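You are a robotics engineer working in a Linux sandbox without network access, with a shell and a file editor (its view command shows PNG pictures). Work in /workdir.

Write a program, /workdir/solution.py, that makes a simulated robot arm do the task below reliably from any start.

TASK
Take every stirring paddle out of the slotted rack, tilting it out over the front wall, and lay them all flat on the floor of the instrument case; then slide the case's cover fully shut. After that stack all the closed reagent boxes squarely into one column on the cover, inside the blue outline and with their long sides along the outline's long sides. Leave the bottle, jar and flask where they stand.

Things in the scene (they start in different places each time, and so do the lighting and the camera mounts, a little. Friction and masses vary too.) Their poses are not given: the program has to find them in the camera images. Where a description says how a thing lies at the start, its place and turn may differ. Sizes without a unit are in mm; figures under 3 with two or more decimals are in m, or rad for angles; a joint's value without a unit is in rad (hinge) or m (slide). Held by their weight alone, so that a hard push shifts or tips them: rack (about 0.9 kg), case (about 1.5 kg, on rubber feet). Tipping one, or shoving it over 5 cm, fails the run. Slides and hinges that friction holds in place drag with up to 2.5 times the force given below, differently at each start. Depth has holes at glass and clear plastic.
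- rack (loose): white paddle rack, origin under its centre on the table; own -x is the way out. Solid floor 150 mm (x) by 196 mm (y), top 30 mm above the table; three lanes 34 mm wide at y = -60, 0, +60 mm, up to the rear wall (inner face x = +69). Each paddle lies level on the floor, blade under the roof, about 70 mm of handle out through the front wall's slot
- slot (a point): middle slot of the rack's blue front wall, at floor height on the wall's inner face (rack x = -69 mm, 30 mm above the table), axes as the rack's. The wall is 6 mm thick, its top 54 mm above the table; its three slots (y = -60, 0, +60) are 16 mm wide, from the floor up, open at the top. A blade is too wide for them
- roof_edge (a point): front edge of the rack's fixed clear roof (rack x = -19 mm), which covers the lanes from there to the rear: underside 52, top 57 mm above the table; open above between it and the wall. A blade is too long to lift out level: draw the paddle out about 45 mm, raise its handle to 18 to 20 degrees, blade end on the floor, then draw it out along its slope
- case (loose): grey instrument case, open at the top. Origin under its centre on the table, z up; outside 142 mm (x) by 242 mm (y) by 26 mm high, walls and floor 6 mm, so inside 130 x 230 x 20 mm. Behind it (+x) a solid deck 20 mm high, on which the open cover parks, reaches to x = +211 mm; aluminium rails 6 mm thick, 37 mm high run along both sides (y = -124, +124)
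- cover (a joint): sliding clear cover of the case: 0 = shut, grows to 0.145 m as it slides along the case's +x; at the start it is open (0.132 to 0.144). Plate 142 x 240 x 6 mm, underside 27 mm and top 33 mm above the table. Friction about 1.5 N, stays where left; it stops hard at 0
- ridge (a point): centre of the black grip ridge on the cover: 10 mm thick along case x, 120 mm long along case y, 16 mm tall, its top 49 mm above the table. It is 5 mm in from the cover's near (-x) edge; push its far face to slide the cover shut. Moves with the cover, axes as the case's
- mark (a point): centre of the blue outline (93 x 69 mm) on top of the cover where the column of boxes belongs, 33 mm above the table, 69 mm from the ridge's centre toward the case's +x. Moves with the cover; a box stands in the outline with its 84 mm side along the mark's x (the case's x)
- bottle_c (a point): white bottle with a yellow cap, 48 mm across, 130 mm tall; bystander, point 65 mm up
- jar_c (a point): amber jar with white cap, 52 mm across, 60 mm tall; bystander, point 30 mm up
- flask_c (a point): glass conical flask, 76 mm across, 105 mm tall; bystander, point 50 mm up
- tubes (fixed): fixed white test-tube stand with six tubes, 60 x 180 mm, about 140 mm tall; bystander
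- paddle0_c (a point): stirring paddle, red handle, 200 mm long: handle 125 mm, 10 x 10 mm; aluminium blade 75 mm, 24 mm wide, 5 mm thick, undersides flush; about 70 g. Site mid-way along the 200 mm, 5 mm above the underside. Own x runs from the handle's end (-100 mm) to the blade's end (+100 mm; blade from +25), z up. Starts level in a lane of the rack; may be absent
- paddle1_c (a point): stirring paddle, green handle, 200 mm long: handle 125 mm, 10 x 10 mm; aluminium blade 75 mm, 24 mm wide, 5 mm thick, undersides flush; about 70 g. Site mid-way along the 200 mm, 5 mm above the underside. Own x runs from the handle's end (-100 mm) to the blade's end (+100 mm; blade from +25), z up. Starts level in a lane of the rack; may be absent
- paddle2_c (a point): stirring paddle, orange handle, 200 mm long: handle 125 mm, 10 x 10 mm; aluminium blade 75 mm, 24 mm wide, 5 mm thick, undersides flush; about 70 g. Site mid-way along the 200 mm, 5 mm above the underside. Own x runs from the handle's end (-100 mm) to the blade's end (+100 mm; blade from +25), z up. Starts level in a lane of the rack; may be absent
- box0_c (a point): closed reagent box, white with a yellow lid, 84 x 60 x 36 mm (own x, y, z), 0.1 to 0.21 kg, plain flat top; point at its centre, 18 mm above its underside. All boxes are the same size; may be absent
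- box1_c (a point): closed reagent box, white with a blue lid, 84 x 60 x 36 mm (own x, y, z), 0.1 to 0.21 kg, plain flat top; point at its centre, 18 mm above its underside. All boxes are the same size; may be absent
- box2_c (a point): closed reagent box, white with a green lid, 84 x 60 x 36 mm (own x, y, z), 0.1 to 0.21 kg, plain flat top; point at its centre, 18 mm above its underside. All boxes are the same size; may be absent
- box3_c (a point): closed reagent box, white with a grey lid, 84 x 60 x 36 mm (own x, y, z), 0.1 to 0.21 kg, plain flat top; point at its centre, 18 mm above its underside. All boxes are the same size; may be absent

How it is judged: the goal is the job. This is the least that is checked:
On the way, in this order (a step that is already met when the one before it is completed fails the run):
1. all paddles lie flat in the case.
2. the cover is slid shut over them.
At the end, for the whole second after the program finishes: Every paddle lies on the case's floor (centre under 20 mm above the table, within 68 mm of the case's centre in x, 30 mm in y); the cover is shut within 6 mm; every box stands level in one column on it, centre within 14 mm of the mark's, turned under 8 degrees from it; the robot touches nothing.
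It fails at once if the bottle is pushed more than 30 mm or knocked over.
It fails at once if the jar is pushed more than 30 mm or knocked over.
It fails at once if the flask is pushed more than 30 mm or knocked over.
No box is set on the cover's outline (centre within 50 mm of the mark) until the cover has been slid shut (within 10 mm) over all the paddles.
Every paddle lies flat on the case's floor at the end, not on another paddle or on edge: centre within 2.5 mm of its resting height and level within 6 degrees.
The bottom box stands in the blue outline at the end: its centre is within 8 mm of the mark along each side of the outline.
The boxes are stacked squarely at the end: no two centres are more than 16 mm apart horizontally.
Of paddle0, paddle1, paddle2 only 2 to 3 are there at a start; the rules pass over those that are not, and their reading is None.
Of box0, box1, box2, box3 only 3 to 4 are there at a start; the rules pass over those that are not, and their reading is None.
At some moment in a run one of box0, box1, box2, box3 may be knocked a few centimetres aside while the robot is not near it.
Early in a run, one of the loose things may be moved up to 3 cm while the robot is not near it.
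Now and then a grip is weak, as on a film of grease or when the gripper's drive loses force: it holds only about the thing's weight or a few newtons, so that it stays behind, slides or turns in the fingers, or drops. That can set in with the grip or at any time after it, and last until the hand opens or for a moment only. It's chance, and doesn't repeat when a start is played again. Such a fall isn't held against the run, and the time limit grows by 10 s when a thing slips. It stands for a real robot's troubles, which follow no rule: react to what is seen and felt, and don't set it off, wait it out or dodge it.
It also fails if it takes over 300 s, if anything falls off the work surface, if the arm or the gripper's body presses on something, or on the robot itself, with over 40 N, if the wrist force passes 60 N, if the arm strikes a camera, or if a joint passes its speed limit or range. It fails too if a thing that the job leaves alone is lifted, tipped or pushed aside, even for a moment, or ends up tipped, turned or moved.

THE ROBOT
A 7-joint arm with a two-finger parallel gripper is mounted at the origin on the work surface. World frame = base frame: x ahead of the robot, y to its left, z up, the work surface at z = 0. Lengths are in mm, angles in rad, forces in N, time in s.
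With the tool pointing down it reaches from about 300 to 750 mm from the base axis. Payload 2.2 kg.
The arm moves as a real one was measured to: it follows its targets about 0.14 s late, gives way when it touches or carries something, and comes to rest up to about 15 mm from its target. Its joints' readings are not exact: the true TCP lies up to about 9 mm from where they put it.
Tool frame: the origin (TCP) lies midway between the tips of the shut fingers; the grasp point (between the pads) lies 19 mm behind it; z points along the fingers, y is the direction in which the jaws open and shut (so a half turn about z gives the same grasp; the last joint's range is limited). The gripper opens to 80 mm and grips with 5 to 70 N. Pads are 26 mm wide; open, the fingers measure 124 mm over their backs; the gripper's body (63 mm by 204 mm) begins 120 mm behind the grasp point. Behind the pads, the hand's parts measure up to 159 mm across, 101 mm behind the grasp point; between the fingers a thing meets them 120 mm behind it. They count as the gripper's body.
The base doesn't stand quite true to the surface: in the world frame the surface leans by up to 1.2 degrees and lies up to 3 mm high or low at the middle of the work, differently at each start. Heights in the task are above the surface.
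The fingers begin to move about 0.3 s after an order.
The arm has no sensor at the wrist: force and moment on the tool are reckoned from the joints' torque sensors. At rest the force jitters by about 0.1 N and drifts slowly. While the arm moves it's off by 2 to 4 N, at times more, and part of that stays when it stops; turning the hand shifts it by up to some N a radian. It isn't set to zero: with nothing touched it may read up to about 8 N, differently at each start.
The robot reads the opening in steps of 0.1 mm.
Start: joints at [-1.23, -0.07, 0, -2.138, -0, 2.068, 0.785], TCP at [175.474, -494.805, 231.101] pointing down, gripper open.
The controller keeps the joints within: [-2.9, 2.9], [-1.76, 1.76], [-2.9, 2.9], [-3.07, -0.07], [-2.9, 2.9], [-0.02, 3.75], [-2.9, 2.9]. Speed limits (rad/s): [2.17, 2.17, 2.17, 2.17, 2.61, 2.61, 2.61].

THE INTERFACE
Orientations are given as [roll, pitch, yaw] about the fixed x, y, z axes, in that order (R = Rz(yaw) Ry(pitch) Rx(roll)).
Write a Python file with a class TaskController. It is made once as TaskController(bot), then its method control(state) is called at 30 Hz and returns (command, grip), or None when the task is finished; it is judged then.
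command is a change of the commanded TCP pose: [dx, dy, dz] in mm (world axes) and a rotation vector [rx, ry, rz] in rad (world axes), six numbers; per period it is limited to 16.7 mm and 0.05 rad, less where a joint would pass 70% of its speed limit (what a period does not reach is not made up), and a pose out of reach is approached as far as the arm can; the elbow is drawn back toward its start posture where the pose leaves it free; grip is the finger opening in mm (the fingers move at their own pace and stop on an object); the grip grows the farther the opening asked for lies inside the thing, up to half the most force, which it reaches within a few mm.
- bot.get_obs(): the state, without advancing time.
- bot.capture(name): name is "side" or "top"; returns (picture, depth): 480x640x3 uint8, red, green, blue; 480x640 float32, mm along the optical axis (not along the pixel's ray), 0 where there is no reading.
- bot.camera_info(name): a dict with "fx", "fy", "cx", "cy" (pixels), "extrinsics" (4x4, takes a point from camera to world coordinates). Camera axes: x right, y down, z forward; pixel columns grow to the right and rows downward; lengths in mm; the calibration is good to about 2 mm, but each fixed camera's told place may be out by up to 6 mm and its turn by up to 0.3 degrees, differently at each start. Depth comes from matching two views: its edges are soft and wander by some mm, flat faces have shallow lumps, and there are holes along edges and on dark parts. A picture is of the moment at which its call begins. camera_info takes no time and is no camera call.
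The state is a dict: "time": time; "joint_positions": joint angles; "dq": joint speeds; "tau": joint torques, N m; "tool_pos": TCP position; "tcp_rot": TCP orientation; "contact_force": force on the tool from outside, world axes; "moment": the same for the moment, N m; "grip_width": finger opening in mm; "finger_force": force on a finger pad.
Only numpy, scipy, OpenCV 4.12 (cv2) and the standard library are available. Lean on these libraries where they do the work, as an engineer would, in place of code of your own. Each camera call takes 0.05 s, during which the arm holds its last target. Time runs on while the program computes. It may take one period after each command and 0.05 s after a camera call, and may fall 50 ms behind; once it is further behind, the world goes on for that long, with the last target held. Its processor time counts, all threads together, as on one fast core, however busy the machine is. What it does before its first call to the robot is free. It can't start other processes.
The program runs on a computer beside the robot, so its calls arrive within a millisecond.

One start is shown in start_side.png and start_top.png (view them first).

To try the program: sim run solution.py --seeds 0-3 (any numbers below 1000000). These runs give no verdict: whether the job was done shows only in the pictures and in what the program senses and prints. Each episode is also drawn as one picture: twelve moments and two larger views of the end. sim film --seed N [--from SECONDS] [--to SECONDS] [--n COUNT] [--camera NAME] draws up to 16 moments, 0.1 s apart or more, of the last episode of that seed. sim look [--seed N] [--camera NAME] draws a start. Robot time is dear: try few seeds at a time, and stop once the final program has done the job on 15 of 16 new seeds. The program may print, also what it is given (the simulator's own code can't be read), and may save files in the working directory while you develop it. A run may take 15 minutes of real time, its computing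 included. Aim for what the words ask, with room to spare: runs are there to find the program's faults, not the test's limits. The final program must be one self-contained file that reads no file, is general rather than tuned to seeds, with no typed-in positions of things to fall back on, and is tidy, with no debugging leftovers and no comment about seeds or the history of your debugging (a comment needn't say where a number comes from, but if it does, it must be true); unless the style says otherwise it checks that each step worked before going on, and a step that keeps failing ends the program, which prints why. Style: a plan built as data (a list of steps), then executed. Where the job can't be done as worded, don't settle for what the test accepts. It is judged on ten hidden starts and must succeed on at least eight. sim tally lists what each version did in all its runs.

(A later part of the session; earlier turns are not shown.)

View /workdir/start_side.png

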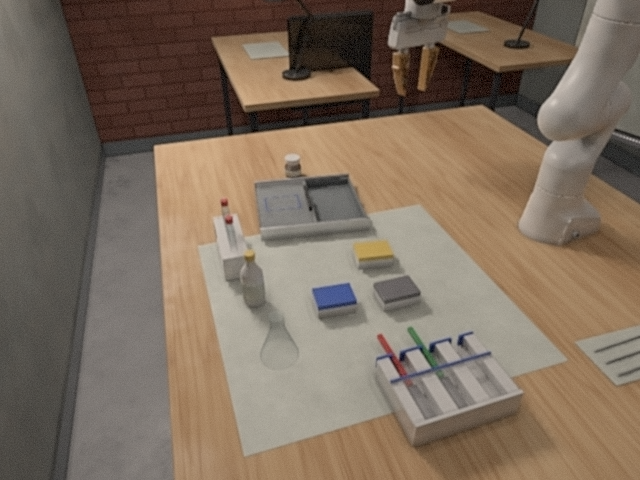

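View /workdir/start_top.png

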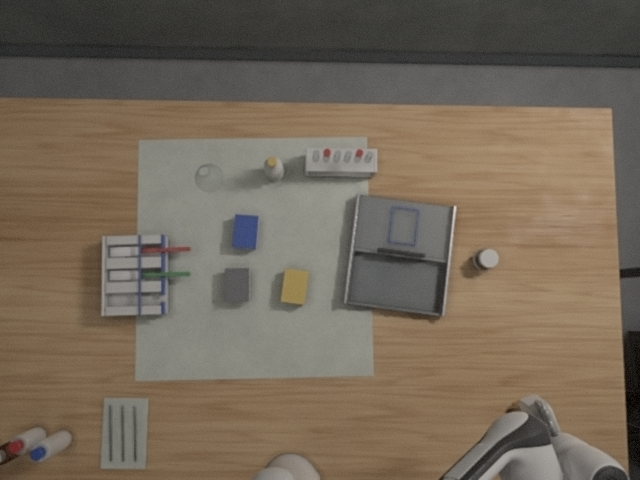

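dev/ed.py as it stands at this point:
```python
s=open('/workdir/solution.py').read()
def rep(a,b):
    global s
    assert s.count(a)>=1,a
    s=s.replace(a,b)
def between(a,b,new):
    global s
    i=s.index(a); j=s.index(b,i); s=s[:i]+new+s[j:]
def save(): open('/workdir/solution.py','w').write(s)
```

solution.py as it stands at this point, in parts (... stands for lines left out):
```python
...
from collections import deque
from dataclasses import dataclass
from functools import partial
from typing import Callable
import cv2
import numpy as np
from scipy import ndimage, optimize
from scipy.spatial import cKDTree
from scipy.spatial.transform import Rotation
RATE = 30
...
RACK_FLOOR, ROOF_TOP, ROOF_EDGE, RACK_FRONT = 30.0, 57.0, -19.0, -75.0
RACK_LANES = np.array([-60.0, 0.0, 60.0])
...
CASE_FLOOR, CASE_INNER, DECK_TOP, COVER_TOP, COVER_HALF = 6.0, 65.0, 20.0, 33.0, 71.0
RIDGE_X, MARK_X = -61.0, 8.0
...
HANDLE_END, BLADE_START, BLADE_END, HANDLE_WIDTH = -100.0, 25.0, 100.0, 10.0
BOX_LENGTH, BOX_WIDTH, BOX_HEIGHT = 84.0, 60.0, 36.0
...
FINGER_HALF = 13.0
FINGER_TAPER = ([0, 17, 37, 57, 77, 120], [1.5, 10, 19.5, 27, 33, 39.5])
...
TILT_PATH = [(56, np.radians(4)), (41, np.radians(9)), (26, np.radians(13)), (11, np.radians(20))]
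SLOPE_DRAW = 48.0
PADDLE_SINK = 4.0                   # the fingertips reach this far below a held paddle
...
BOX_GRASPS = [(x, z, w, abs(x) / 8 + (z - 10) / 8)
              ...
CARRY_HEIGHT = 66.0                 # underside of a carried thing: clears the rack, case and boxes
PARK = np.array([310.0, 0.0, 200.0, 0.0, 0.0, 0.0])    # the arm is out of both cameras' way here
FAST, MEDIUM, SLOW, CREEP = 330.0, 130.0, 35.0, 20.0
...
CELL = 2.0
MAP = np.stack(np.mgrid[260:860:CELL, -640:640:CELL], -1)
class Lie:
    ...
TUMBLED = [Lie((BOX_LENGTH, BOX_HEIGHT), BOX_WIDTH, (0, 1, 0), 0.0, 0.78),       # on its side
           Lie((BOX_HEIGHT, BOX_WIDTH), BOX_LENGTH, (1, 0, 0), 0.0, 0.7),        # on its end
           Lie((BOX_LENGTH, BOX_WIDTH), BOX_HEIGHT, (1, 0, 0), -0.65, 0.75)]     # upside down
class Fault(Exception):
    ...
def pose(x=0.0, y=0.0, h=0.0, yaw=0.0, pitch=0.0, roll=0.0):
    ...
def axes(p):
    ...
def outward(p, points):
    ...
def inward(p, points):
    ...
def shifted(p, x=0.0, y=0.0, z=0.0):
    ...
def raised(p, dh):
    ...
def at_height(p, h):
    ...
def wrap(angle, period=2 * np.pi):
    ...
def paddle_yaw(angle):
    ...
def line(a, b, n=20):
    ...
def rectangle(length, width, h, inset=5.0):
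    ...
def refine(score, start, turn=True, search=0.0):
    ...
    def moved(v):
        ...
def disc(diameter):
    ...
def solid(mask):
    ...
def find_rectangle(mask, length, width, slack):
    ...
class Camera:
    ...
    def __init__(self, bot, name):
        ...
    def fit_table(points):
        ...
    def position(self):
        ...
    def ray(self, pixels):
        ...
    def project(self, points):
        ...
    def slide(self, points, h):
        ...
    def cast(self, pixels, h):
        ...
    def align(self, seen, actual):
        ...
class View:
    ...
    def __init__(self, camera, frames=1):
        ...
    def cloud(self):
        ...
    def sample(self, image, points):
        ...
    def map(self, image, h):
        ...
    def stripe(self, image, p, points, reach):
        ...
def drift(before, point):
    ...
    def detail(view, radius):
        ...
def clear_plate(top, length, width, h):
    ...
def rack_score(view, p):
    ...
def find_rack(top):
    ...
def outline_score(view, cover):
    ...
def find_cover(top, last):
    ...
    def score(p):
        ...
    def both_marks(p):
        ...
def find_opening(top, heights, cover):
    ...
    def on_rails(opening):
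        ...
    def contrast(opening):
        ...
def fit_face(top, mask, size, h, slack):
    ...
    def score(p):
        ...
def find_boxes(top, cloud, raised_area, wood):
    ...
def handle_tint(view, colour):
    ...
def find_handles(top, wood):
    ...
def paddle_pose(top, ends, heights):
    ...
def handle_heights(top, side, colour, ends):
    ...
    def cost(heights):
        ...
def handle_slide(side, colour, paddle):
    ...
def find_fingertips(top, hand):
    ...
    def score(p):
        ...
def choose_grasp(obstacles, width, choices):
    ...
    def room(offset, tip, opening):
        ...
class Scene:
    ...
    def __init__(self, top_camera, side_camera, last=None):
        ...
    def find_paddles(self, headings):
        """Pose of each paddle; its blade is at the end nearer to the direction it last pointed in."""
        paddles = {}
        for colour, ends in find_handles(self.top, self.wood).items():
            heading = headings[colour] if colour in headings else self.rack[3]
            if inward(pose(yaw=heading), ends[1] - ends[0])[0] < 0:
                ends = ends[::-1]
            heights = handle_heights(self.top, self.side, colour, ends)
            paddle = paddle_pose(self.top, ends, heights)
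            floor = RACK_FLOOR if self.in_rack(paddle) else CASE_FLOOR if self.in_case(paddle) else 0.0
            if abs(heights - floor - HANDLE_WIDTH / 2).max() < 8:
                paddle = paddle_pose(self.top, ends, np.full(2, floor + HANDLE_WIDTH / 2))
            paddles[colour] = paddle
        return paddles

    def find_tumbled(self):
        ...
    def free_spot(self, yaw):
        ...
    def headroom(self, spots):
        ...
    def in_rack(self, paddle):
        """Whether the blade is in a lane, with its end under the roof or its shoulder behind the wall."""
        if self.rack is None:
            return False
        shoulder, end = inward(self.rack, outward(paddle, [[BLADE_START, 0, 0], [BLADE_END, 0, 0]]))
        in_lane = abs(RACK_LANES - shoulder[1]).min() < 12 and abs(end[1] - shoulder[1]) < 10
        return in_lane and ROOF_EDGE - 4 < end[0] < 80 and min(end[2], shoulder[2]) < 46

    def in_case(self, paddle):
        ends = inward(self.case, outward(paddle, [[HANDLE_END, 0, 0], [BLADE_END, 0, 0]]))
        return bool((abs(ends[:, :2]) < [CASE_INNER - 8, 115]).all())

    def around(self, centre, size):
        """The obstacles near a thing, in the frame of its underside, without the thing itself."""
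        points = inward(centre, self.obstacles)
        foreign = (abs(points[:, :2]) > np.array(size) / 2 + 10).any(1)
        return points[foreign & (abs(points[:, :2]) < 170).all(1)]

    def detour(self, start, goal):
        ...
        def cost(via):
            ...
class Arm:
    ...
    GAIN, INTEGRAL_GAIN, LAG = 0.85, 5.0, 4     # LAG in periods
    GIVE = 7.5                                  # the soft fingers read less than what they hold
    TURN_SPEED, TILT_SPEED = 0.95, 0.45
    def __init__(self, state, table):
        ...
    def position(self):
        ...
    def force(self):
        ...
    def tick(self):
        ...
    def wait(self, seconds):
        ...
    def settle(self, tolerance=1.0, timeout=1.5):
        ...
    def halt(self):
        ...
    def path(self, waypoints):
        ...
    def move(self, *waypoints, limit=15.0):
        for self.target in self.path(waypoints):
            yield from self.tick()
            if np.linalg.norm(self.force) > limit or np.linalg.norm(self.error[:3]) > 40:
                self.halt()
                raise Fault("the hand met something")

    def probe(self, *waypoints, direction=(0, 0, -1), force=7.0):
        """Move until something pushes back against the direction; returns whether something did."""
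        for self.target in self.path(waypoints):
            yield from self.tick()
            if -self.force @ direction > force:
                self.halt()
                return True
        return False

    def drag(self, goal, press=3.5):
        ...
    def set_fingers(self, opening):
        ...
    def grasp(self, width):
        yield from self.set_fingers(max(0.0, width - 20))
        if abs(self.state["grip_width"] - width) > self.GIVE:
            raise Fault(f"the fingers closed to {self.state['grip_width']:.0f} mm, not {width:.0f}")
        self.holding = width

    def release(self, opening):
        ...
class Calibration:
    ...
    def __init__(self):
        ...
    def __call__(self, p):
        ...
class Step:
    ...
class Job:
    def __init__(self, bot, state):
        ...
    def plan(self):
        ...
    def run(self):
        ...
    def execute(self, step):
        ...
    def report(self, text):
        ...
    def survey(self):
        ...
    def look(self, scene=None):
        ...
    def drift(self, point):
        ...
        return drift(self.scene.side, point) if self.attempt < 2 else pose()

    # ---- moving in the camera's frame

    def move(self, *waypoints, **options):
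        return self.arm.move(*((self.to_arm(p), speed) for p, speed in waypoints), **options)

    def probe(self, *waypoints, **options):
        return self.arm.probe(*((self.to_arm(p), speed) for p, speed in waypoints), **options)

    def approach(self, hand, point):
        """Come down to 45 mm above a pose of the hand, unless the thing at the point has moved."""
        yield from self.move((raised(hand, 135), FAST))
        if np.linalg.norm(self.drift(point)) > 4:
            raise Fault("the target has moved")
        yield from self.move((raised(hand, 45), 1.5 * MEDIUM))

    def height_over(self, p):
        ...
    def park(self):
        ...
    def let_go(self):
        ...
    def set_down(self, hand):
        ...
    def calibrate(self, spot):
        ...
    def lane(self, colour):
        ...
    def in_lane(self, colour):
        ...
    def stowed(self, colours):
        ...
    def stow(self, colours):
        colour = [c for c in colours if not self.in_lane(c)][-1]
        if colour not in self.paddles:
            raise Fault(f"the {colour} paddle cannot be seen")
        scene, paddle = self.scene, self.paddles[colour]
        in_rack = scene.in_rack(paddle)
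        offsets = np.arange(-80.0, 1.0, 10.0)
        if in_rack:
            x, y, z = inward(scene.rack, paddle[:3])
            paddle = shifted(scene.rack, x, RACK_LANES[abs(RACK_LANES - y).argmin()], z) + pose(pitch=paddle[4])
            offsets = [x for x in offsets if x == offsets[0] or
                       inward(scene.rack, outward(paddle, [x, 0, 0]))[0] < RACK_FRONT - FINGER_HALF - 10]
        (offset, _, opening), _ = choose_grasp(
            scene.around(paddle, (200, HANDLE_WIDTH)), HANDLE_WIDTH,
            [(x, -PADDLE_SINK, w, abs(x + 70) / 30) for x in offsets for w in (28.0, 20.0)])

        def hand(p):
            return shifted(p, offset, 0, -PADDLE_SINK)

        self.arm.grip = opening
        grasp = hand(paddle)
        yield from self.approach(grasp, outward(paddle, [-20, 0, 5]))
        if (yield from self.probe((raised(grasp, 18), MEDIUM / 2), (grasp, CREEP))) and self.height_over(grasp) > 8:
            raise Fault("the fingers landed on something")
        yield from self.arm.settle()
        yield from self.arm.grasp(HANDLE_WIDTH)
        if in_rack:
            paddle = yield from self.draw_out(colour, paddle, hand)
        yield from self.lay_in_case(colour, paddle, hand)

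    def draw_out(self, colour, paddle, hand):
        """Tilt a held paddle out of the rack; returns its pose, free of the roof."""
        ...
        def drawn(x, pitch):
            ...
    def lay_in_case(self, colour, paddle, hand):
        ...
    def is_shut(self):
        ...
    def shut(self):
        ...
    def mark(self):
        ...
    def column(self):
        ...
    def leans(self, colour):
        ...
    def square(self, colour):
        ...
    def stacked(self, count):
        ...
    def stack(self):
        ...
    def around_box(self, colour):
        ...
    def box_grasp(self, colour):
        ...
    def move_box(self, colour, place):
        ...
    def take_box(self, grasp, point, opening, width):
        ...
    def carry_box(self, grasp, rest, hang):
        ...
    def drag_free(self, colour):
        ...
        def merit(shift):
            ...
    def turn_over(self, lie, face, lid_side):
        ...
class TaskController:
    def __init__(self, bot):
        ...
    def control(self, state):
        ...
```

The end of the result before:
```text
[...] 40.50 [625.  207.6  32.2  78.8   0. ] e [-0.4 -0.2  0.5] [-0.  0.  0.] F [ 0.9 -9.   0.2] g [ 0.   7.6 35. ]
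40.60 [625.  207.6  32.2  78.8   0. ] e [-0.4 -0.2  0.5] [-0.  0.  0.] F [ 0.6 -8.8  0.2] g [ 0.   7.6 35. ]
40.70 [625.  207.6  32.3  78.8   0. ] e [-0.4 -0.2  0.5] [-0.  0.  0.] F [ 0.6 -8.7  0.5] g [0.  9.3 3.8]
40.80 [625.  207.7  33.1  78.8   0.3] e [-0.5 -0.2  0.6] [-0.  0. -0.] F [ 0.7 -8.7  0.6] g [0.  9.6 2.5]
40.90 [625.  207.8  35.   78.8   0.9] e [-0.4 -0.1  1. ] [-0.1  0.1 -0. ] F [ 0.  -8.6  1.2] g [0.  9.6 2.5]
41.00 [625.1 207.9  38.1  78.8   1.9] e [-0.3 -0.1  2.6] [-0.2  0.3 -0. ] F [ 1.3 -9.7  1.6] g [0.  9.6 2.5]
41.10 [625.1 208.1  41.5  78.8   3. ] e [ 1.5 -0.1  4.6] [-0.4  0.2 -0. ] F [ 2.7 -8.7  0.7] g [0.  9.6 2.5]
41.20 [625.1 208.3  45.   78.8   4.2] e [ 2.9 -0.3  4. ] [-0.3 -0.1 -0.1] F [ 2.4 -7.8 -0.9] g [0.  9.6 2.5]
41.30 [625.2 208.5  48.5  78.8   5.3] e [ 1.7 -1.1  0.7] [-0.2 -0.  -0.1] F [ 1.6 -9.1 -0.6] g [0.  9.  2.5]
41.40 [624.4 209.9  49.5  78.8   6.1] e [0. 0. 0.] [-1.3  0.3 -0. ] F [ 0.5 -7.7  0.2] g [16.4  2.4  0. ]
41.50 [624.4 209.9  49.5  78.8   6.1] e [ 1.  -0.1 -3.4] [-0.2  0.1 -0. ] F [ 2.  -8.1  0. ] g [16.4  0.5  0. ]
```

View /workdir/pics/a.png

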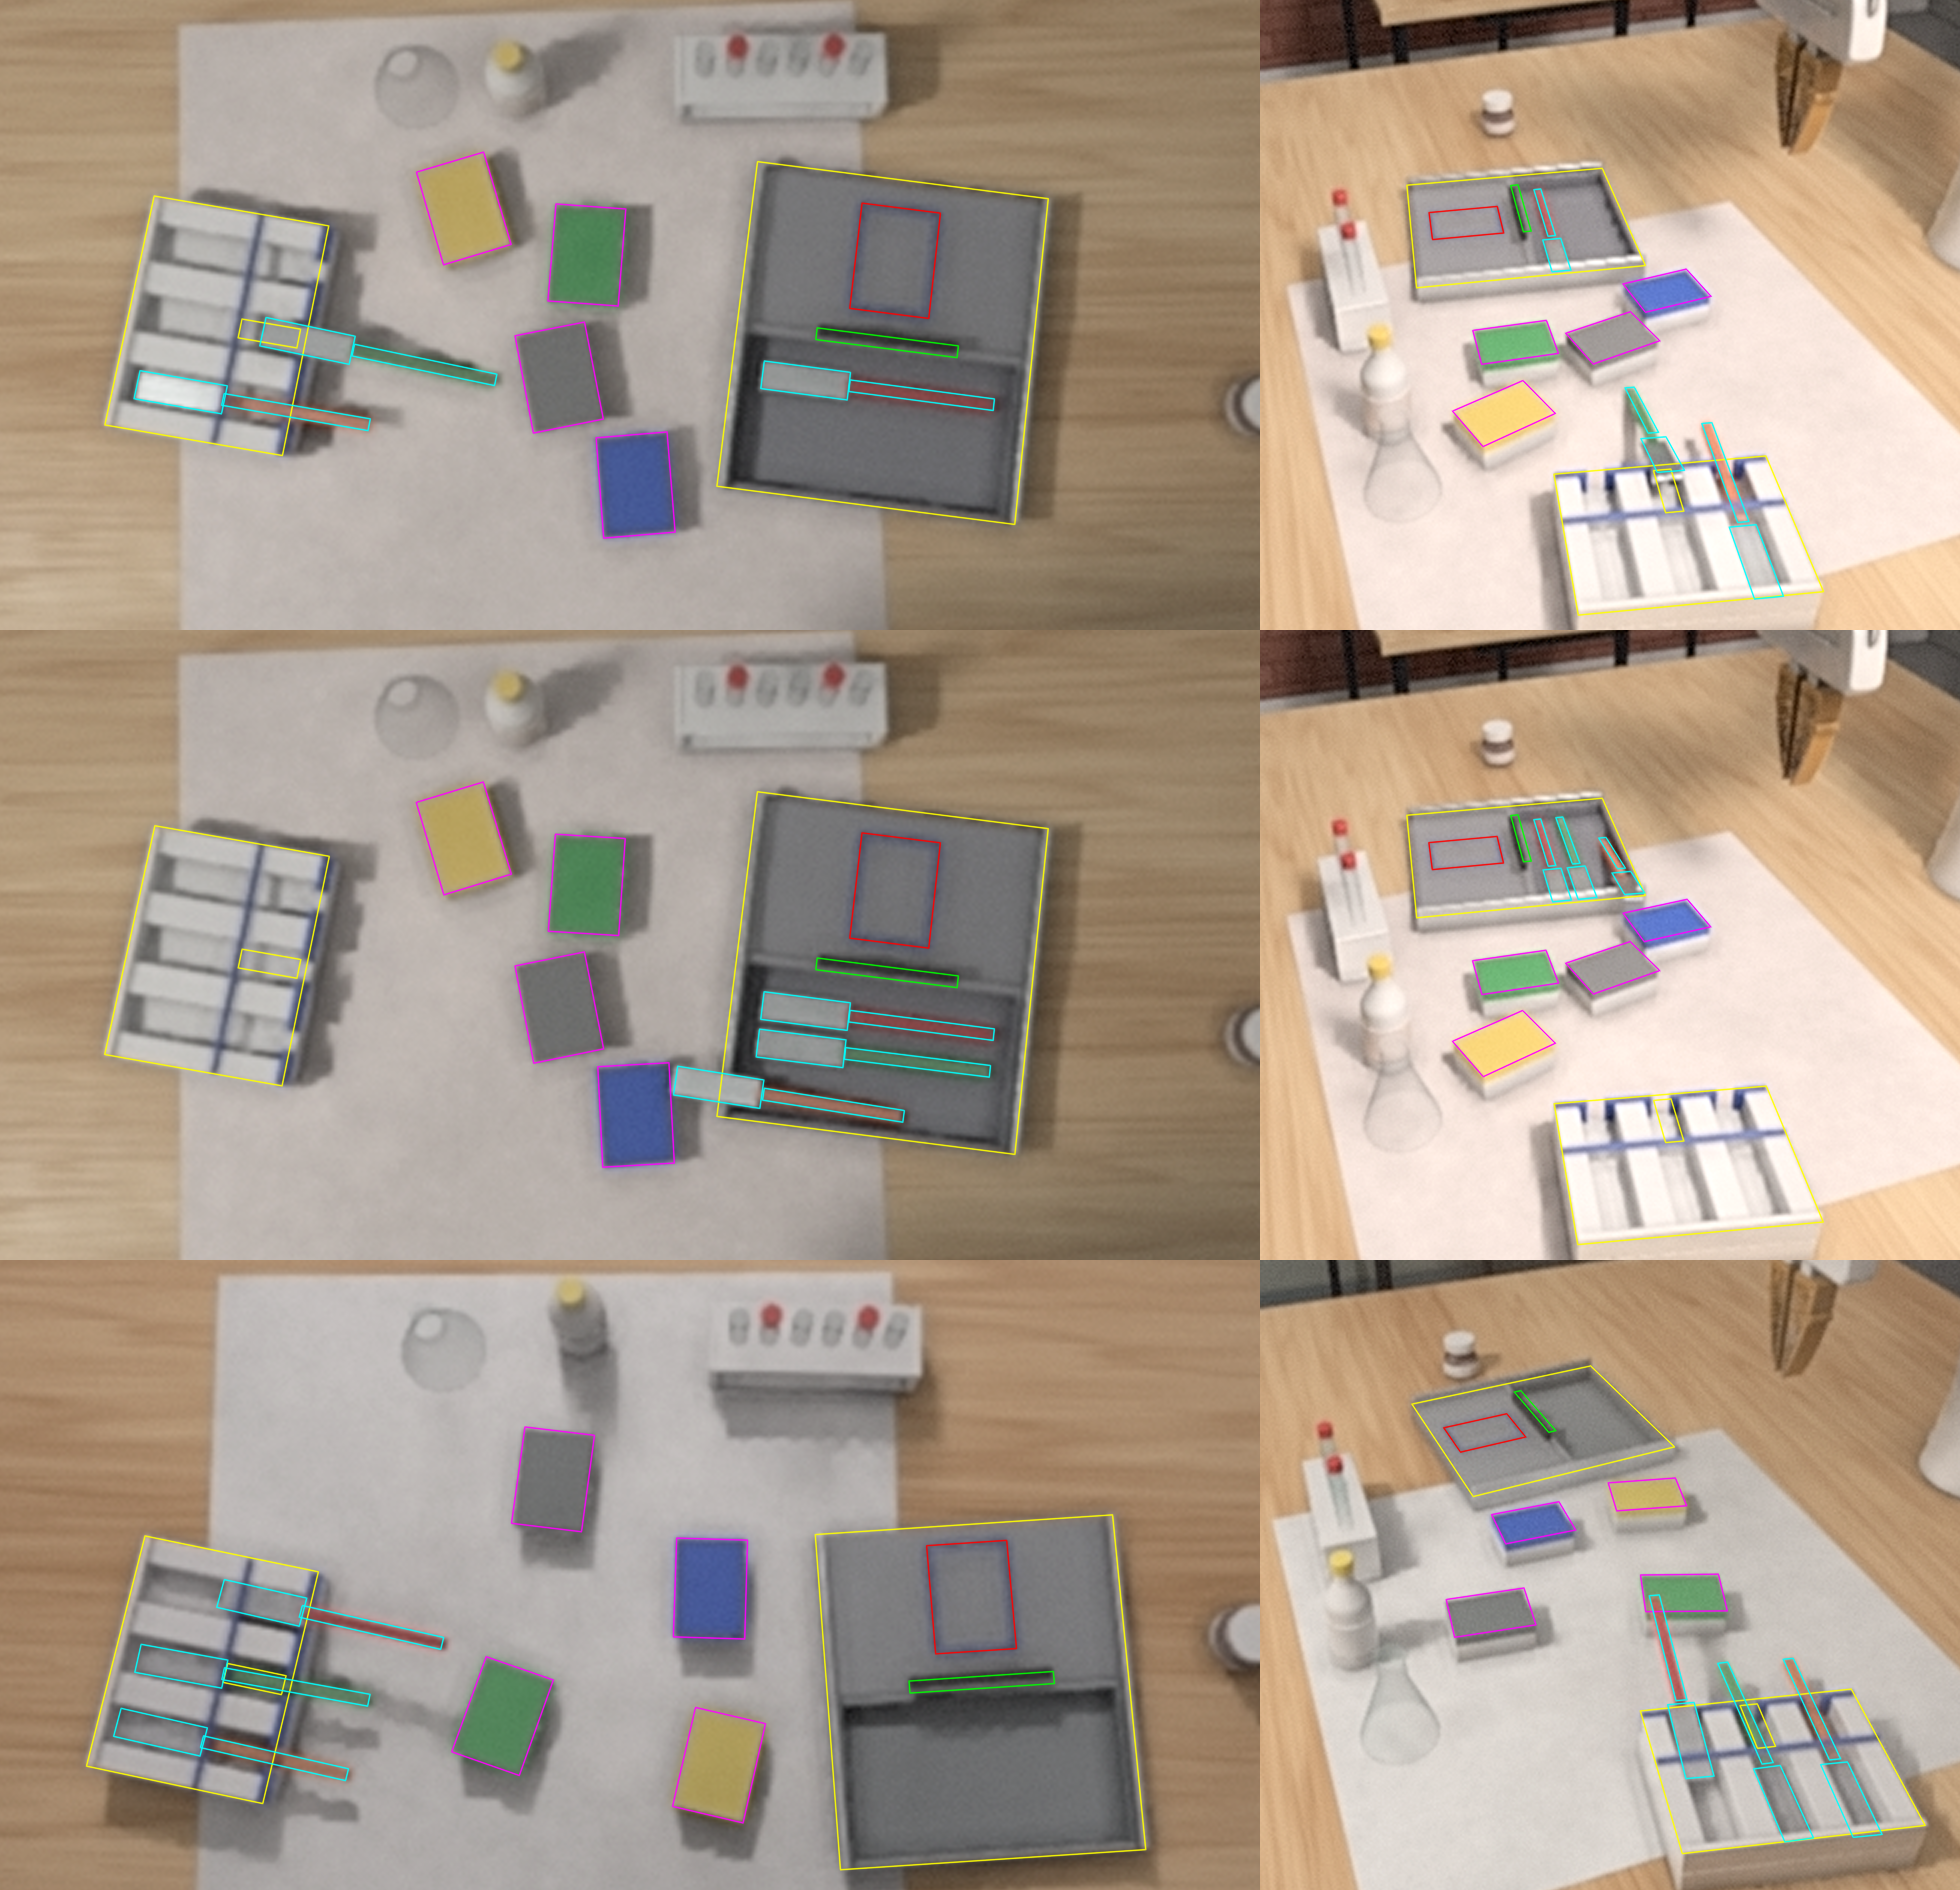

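```bash
cd /workdir/dev; python3 - <<'E'
from ed import *
rep('''            if abs(heights - floor - HANDLE_WIDTH / 2).max() < 8:''','''            if abs(heights - floor - HANDLE_WIDTH / 2).max() < (18 if floor == RACK_FLOOR else 8):''')
between('''        """Whether the blade is in a lane''',"    def in_case",'''        """Whether the blade is down in a lane, behind the front wall."""
        if self.rack is None:
            return False
        shoulder, end = inward(self.rack, outward(paddle, [[BLADE_START, 0, 0], [BLADE_END, 0, 0]]))
        in_lane = abs(RACK_LANES - shoulder[1]).min() < 12 and abs(end[1] - shoulder[1]) < 10
        behind_wall = RACK_FRONT < shoulder[0] and end[0] < 80
        return in_lane and behind_wall and shoulder[2] < (46 if end[0] < 25 else 52)

    def roof_overlap(self, paddle):
        """How far the blade's end reaches past the roof's edge."""
        if self.rack is None:
            return 0.0
        x, y, _ = inward(self.rack, outward(paddle, [BLADE_END, 0, 0]))
        return x - ROOF_EDGE if ROOF_EDGE - 10 < x < 80 and abs(y) < 100 else 0.0

''')
rep('''        return points[foreign & (abs(points[:, :2]) < 170).all(1)]
''','''        points = np.vstack([points[foreign], inward(centre, self.walls())])
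        return points[(abs(points[:, :2]) < 170).all(1)]

    def walls(self):
        """Top edges of the case's walls, rails and ridge, which are too thin to show well in depth."""
        edges = [line((x, -121, 26), (x, 121, 26), 60) for x in (-COVER_HALF, -CASE_INNER, CASE_INNER)]
        edges += [line((-COVER_HALF, y, 37), (211, y, 37), 70) for y in (-127, -121, 121, 127)]
        ridge = [line((RIDGE_X + x, -60, 49), (RIDGE_X + x, 60, 49), 30) for x in (-5, 5)]
        return np.vstack([outward(self.case, np.vstack(edges)), outward(self.cover, np.vstack(ridge))])
''')
rep('''(x, -PADDLE_SINK, w, abs(x + 70) / 30) for x in offsets for w in (28.0, 20.0)])''','''(x, -PADDLE_SINK, w, abs(x - preferred) / 25) for x in offsets for w in (28.0, 22.0, 17.0)])''')
rep('''        offsets = np.arange(-80.0, 1.0, 10.0)
''','''        offsets = np.arange(-80.0, 1.0, 10.0)
        preferred = -70 if in_rack else (-70, -30, 0)[self.attempt % 3]
''')
rep("self.height_over(grasp) > 8","self.height_over(grasp) > 7")
rep('''            paddle = yield from self.draw_out(colour, paddle, hand)
''','''            paddle = yield from self.draw_out(colour, paddle, hand)
        elif scene.roof_overlap(paddle):
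            paddle = shifted(paddle, -scene.roof_overlap(paddle) - 15, 0, 1)
            yield from self.move((hand(paddle), SLOW), limit=10)
''')
rep("1.5 * MEDIUM","MEDIUM")
rep('''            if -self.force @ direction > force:
''','''            if self.force[2] > 7 or (not self.holding and self.state["finger_force"] > 2.5):
''')
rep('''    def probe(self, *waypoints, direction=(0, 0, -1), force=7.0):
        """Move until something pushes back against the direction; returns whether something did."""''','''    def probe(self, *waypoints):
        """Move down until the hand or its load meets something; returns whether it did."""''')
rep('''    def probe(self, *waypoints, **options):
        return self.arm.probe(*((self.to_arm(p), speed) for p, speed in waypoints), **options)''','''    def probe(self, *waypoints):
        return self.arm.probe(*((self.to_arm(p), speed) for p, speed in waypoints))''')
rep('''if abs(self.state["grip_width"] - width) > self.GIVE:''','''if not width - self.GIVE < self.state["grip_width"] < width + 1.5:''')
rep("tries=5","tries=6")
save()
E
cat inj.py > tB.py; cat >> tB.py <<'E'
_KEEP=('calib','shut','stack')
def _at(y):
    return lambda a: inward(_J.mark,a.target[:3])[1]<y
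_sv=Job.survey
def _sv2(j):
    global _INJ
    _sv(j)
    _INJ=[_at(200),None,_at(85),None,None,_at(185)] if j.top.position[0]>410 else [_at(215),None,None,_at(75),None,None,_at(100)]
Job.survey=_sv2
_INJ=[]
E
cd /workdir; cat solution.py dev/hooks.py dev/tB.py > dev/dbg.py; sim run dev/dbg.py --seeds 3,6 | sed 's/rack \[[^]]*\]//'
```

```text
seed 3: ran (162.11 s, 2.19 s of it while the program computed)
  peaks (forces smoothed over 0.04 s; joint_speed as a share of its limit): {'wrist_N': 8.1, 'joint_speed': 0.77}
  printed:
       look 0.3 open 140.5 case [ 450.6 -220.8   -5.8]  red:rack59/-0 orange:rack63/-0
      10.9 s  calibrate at the case: done
       look 22.0 open 140.5 case [ 450.4 -221.2   -5.6]  red:rack59/-0 orange:rack64/-0
      22.0 s  calibrate at the rack: done
       look 34.2 open -1.0 case [ 450.4 -221.2   -5.6]  yellow:[479. -22.  36.] blue:[687. 141.  36.] green:[627.  39.  36.] grey:[508. 102.  36.] (None, 0, False) slopes [0.12, 0.07, 0.07, 0.13]
      34.2 s  shut the cover: done
       carry yellow ((0, 10, 78.0), 8.0)
       INJECT 41.9 [478.4 -23.3  70.1]
      43.0 s  stack box 1: it slipped out of the fingers
       look 45.8 open -0.5 case [ 450.  -221.    -5.7]  yellow:[465. -55.  36.] blue:[687. 140.  36.] green:[626.  39.  36.] grey:[491. 150.  36.] (None, 0, False) slopes [0.03, 0.13, 0.07, 0.06]
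       carry green ((0, 10, 78.0), 8.0)
       set_down dh -0.4 exy [ 1.1 -0.4] w 58.2 ff 34.9
       look 61.4 open -1.0 case [ 450.5 -221.    -5.7]  yellow:[465. -55.  36.] blue:[687. 141.  36.] green:[ 0.7  2.  37.5  0.2] grey:[490. 150.  36.] ('green', 1, np.False_) slopes [0.04, 0.09, 0.12, 0.04]
      61.4 s  stack box 1: done
       carry grey ((24, 10, 78.0), 8.0)
       INJECT 69.9 [ 486.1 -142.1  106.7]
      71.0 s  stack box 2: it slipped out of the fingers
       look 74.0 open -0.5 case [ 450.1 -221.1   -5.6]  yellow:[465. -54.  36.] blue:[687. 141.  36.] green:[ 1.2  1.5 36.5  0.1] grey:[ 475. -117.   70.] ('green', 1, np.False_) slopes [0.02, 0.1, 0.11, 0.07]
       carry grey ((0, 16, 78.0), 8.0)
      80.8 s  stack box 2: it slipped out of the fingers
       look 83.5 open -1.0 case [ 450.5 -221.    -5.8]  yellow:[465. -55.  36.] blue:[687. 141.  36.] green:[ 0.8  2.6 37.2 -0.9] grey:[ 463. -111.   72.] ('green', 1, np.False_) slopes [0.06, 0.04, 0.1, 0.09]
       carry grey ((0, 16, 78.0), 8.0)
       set_down dh 0.2 exy [ 0.9 -0.3] w 57.8 ff 34.8
       look 96.4 open -1.0 case [ 450.4 -221.    -5.7]  yellow:[465. -55.  36.] blue:[687. 141.  36.] (None, 0, False) slopes [0.09, 0.09]
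       carry blue ((0, 10, 78.0), 8.0)
       INJECT 104.6 [564.5 -49.5  79.2]
     105.8 s  stack box 2: it slipped out of the fingers
       look 108.8 open -0.5 case [ 449.9 -221.3   -5.8]  yellow:[465. -55.  36.] blue:[ 518. -125.   73.] green:[ 1.1  1.8 36.8  0.4] grey:[ 403. -333.   74.] ('green', 1, np.False_) slopes [0.02, 0.14, 0.1, 0.19]
       carry blue ((0, 10, 78.0), 8.0)
       set_down dh 3.2 exy [-0.6  0.2] w 58.1 ff 34.7
       look 122.8 open -0.5 case [ 450.  -220.9   -5.8]  yellow:[465. -55.  36.] blue:[-0.9  3.  71.6 -0. ] grey:[ 402. -333.   74.] ('blue', 2, np.False_) slopes [0.08, 0.06, 0.16]
     122.8 s  stack box 2: done
       carry grey ((0, 16, 78.0), 8.0)
       set_down dh 3.1 exy [ 0.4 -0.1] w 57.6 ff 34.7
       look 136.6 open -1.0 case [ 450.4 -221.    -5.7]  yellow:[465. -55.  36.] grey:[  0.6   1.6 107.6   0.1] ('grey', 3, np.False_) slopes [0.03, 0.09]
     136.6 s  stack box 3: done
       drag yellow ((24, 21, 68.0), np.float64(0.13940448782860315))
       set_down dh -0.9 exy [ 0.2 -0. ] w 12.0 ff 2.7
       look 145.4 open -1.0 case [ 450.5 -221.1   -5.7]  yellow:[484. -31.  36.] grey:[  0.6   1.8 107.8   0.2] ('grey', 3, np.False_) slopes [0.13, 0.08]
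       carry yellow ((0, 10, 78.0), 8.0)
       set_down dh 0.1 exy [0.1 0.2] w 57.9 ff 35.0
       look 160.4 open -1.0 case [ 450.6 -221.2   -5.7]  yellow:[ -0.9   3.9 143.6  -0.1] ('yellow', 4, np.False_) slopes [0.08]
     160.4 s  stack box 4: done
     160.4 s  the job is done
    anchors {'case': (array([ 453. , -183.6,   62.4]), array([-2.6,  3.1,  2.5])), 'rack': (array([518.9, 321.2,  82.7]), array([ 4.5, -1.1,  4.8]))}
    weak at 42.2 (1.2 after grip) for 0.7 f 0.0 holding 60 h 79
    weak at 70.3 (3.0 after grip) for 0.7 f 0.0 holding 60 h 107
    weak at 80.6 (1.0 after grip) for 0.1 f 13.7 holding 60 h 94
    weak at 105.0 (2.5 after grip) for 0.8 f 0.0 holding 60 h 79
    q range [-1.2 -0.9 -0.3 -2.9 -0.5  1.7 -1.8] [ 0.6  0.7  0.4 -1.5  0.6  2.7  1.3]
    id 40598
seed 6: stopped at 229.87 s: the program stopped with an error, or used up its computing time (229.87 s, 4.06 s of it while the program computed)
  peaks (forces smoothed over 0.04 s; joint_speed as a share of its limit): {'wrist_N': 8.03, 'joint_speed': 0.76}
  printed:
    Traceback (most recent call last):
      File "/workdir/dev/dbg.py", line 1241, in control
        _pk.dump(_L,open(f'/workdir/data/r{n}.pkl','wb'))
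        ~~~~~~~~^^^^^^^^^^^^^^^^^^^^^^^^^^^^^^^^^^^^^^^^^
    OSError: [Errno 27] File too large
       look 0.4 open 139.5 case [ 519.8 -242.3   -3. ]  red:rack59/-0 orange:rack59/-0
      10.2 s  calibrate at the case: done
       look 21.5 open 139.5 case [ 520.  -242.4   -2.9]  red:rack59/-0 orange:rack59/-0
      21.5 s  calibrate at the rack: done
       look 34.4 open -0.5 case [ 519.  -242.8   -2.7]  yellow:[651. 188.  36.] blue:[628.   4.  36.] green:[479. 117.  36.] grey:[470.  -6.  36.] (None, 0, False) slopes [0.09, 0.13, 0.05, 0.05]
      34.4 s  shut the cover: done
       carry grey ((0, 10, 78.0), 8.0)
       INJECT 41.2 [480.8 -41.6  80.8]
      42.4 s  stack box 1: it slipped out of the fingers
       look 45.4 open -1.0 case [ 519.5 -242.7   -2.7]  yellow:[651. 188.  36.] blue:[628.   4.  36.] green:[479. 117.  36.] grey:[486. -40.  36.] (None, 0, False) slopes [0.06, 0.07, 0.09, 0.09]
       carry grey ((0, 10, 78.0), 8.0)
       set_down dh 0.3 exy [-0.3  0.3] w 58.0 ff 35.0
       look 59.2 open -0.5 case [ 519.1 -242.7   -2.6]  yellow:[651. 188.  36.] blue:[628.   4.  36.] green:[479. 117.  36.] (None, 0, False) slopes [0.08, 0.12, 0.06]
       turn (84.0, 60.0) [ 615.5 -326.7   36.    87.3    0.     0. ] 1
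      64.2 s  stack box 1: the fingers landed on something
       look 67.8 open -0.5 case [ 519.  -242.7   -2.7]  yellow:[651. 188.  36.] blue:[628.   4.  36.] green:[479. 117.  36.] (None, 0, False) slopes [0.1, 0.09, 0.09]
       turn (36.0, 60.0) [ 537.1 -228.9   84.    86.9    0.     0. ] -1
      73.2 s  stack box 1: the fingers landed on something
       look 76.7 open -0.5 case [ 519.3 -242.7   -2.8]  yellow:[651. 188.  36.] blue:[628.   4.  36.] green:[479. 117.  36.] (None, 0, False) slopes [0.03, 0.17, 0.04]
       turn (36.0, 60.0) [ 548.7 -240.9   84.    -2.9    0.     0. ] -1
       INJECT 82.6 [ 548.3 -242.4   65.9]
      83.7 s  stack box 1: it slipped out of the fingers
       look 86.9 open -0.5 case [ 519.2 -242.6   -2.8]  yellow:[651. 188.  36.] blue:[628.   4.  36.] green:[479. 117.  36.] (None, 0, False) slopes [0.09, 0.13, 0.04]
       turn (84.0, 60.0) [ 615.6 -326.9   36.    89.4    0.     0. ] 1
      91.8 s  stack box 1: the fingers landed on something
       look 95.5 open -0.5 case [ 519.3 -242.7   -2.8]  yellow:[651. 188.  36.] blue:[628.   4.  36.] green:[479. 117.  36.] (None, 0, False) slopes [0.11, 0.13, 0.03]
       turn (84.0, 60.0) [ 524.7 -239.2   69.    -0.7    0.     0. ] -1
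     111.0 s  stack box 1: nothing was felt underneath
       look 114.8 open -0.5 case [ 519.3 -242.6   -2.8]  yellow:[651. 188.  36.] blue:[628.   4.  36.] green:[479. 117.  36.] grey:[554. -71.  36.] (None, 0, False) slopes [0.04, 0.13, 0.09, 0.08]
       carry grey ((-24, 21, 73.0), 6.5)
       set_down dh 0.5 exy [-0.4 -0.2] w 57.0 ff 35.0
       look 130.0 open -0.5 case [ 519.3 -242.8   -2.7]  yellow:[651. 188.  36.] blue:[628.   4.  36.] green:[479. 117.  36.] grey:[-1.7  1.1 37.3 -1.3] ('grey', 1, np.False_) slopes [0.13, 0.13, 0.06, 0.01]
     130.0 s  stack box 1: done
       carry blue ((0, 10, 78.0), 8.0)
       INJECT 137.5 [603.9 -62.1  82.1]
     138.6 s  stack box 2: it slipped out of the fingers
       look 141.7 open -0.5 case [ 519.2 -242.8   -2.8]  yellow:[651. 188.  36.] green:[479. 117.  36.] grey:[528. 319.  36.] (None, 0, False) slopes [0.07, 0.05, 0.28]
       turn (84.0, 60.0) [ 615.3 -326.8   36.    89.4    0.     0. ] -1
     146.8 s  stack box 2: the fingers landed on something
       look 150.4 open -0.5 case [ 519.2 -242.7   -2.7]  yellow:[651. 188.  36.] green:[479. 117.  36.] grey:[-0.9  2.1 37.6 -1.3] ('grey', 1, np.False_) slopes [0.07, 0.06, 0.02]
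       turn (84.0, 60.0) [580.6 -28.9  36.    2.2   0.    0. ] 1
       set_down dh -1.2 exy [ 0.8 -0.5] w 57.6 ff 35.0
       look 167.8 open -0.5 case [ 519.3 -242.7   -2.8]  yellow:[651. 188.  36.] green:[479. 117.  36.] grey:[-1.1  2.  35.9 -0.6] ('grey', 1, np.False_) slopes [0.12, 0.06, 0.03]
       turn (84.0, 60.0) [ 697.  -255.8   36.    85.7    0.     0. ] 1
     173.1 s  stack box 2: the fingers landed on something
       look 177.3 open -0.5 case [ 519.3 -242.8   -2.6]  yellow:[651. 188.  36.] green:[479. 117.  36.] grey:[-1.1  1.9 36.1 -1.3] ('grey', 1, np.False_) slopes [0.09, 0.01, 0.04]
       turn (84.0, 60.0) [ 615.2 -332.7   36.    87.1    0.     0. ] -1
     182.3 s  stack box 2: the fingers landed on something
       look 185.9 open -0.5 case [ 519.2 -242.6   -2.8]  yellow:[651. 188.  36.] green:[479. 117.  36.] grey:[-1.1  1.7 37.1 -1.1] ('grey', 1, np.False_) slopes [0.08, 0.05, 0.02]
       turn (84.0, 60.0) [469.5 326.2  36.   -2.1   0.    0. ] -1
     190.1 s  stack box 2: the fingers landed on something
       look 193.5 open -0.5 case [ 519.2 -242.7   -2.8]  yellow:[651. 188.  36.] green:[479. 117.  36.] grey:[ 346. -236.   36.] (None, 0, False) slopes [0.06, 0.1, 0.08]
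       turn (84.0, 60.0) [ 615.4 -333.2   36.    86.1    0.     0. ] -1
     198.6 s  stack box 2: the fingers landed on something
       look 202.2 open -0.5 case [ 519.2 -242.7   -2.8]  yellow:[651. 188.  36.] green:[479. 117.  36.] grey:[-1.7  2.2 36.4 -0.9] ('grey', 1, np.False_) slopes [0.12, 0.09, 0.02]
       turn (84.0, 60.0) [ 346.3 -236.5   36.    -0.8    0.     0. ] 1
       set_down dh 0.3 exy [ 0.7 -0. ] w 57.6 ff 35.0
       look 220.7 open -0.5 case [ 519.2 -242.7   -2.8]  yellow:[651. 188.  36.] green:[479. 117.  36.] grey:[-1.5  2.4 37.6 -0.9] ('grey', 1, np.False_) slopes [0.1, 0.03, 0.03]
       turn (84.0, 60.0) [ 615.8 -326.8   36.    88.9    0.     0. ] 1
     225.8 s  stack box 2: the fingers landed on something
       look 229.5 open -0.5 case [ 519.2 -242.7   -2.7]  yellow:[651. 188.  36.] green:[479. 117.  36.] grey:[-2.   2.7 37.3 -1.1] ('grey', 1, np.False_) slopes [0.08, 0.06, 0.05]
     229.5 s  giving up: 'stack box 2' failed 9 times, last because the fingers landed on something
    anchors {'case': (array([ 518.1, -201.1,   60.7]), array([ 0.2, -1.1,  4.1])), 'rack': (array([491. , 376.5,  82. ]), array([ 9. , -1.5,  6.8]))}
    weak at 41.6 (1.5 after grip) for 0.7 f 0.0 holding 60 h 81
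    weak at 82.9 (0.3 after grip) for 0.8 f 0.0 holding 60 h 70
    weak at 103.6 (1.7 after grip) for 0.0 f 11.6 holding 60 h 112
    weak at 137.8 (1.7 after grip) for 0.8 f 0.0 holding 60 h 104
    q range [-1.2 -0.8 -1.  -3.  -0.9  1.1 -1.6] [ 0.9  1.   0.3 -0.9  0.5  3.8  1.3]
    id 47136
seed 3 drawn, picture: /workdir/pics/film_23_3.png
seed 6 drawn, picture: /workdir/pics/film_23_6.png
2 run
```

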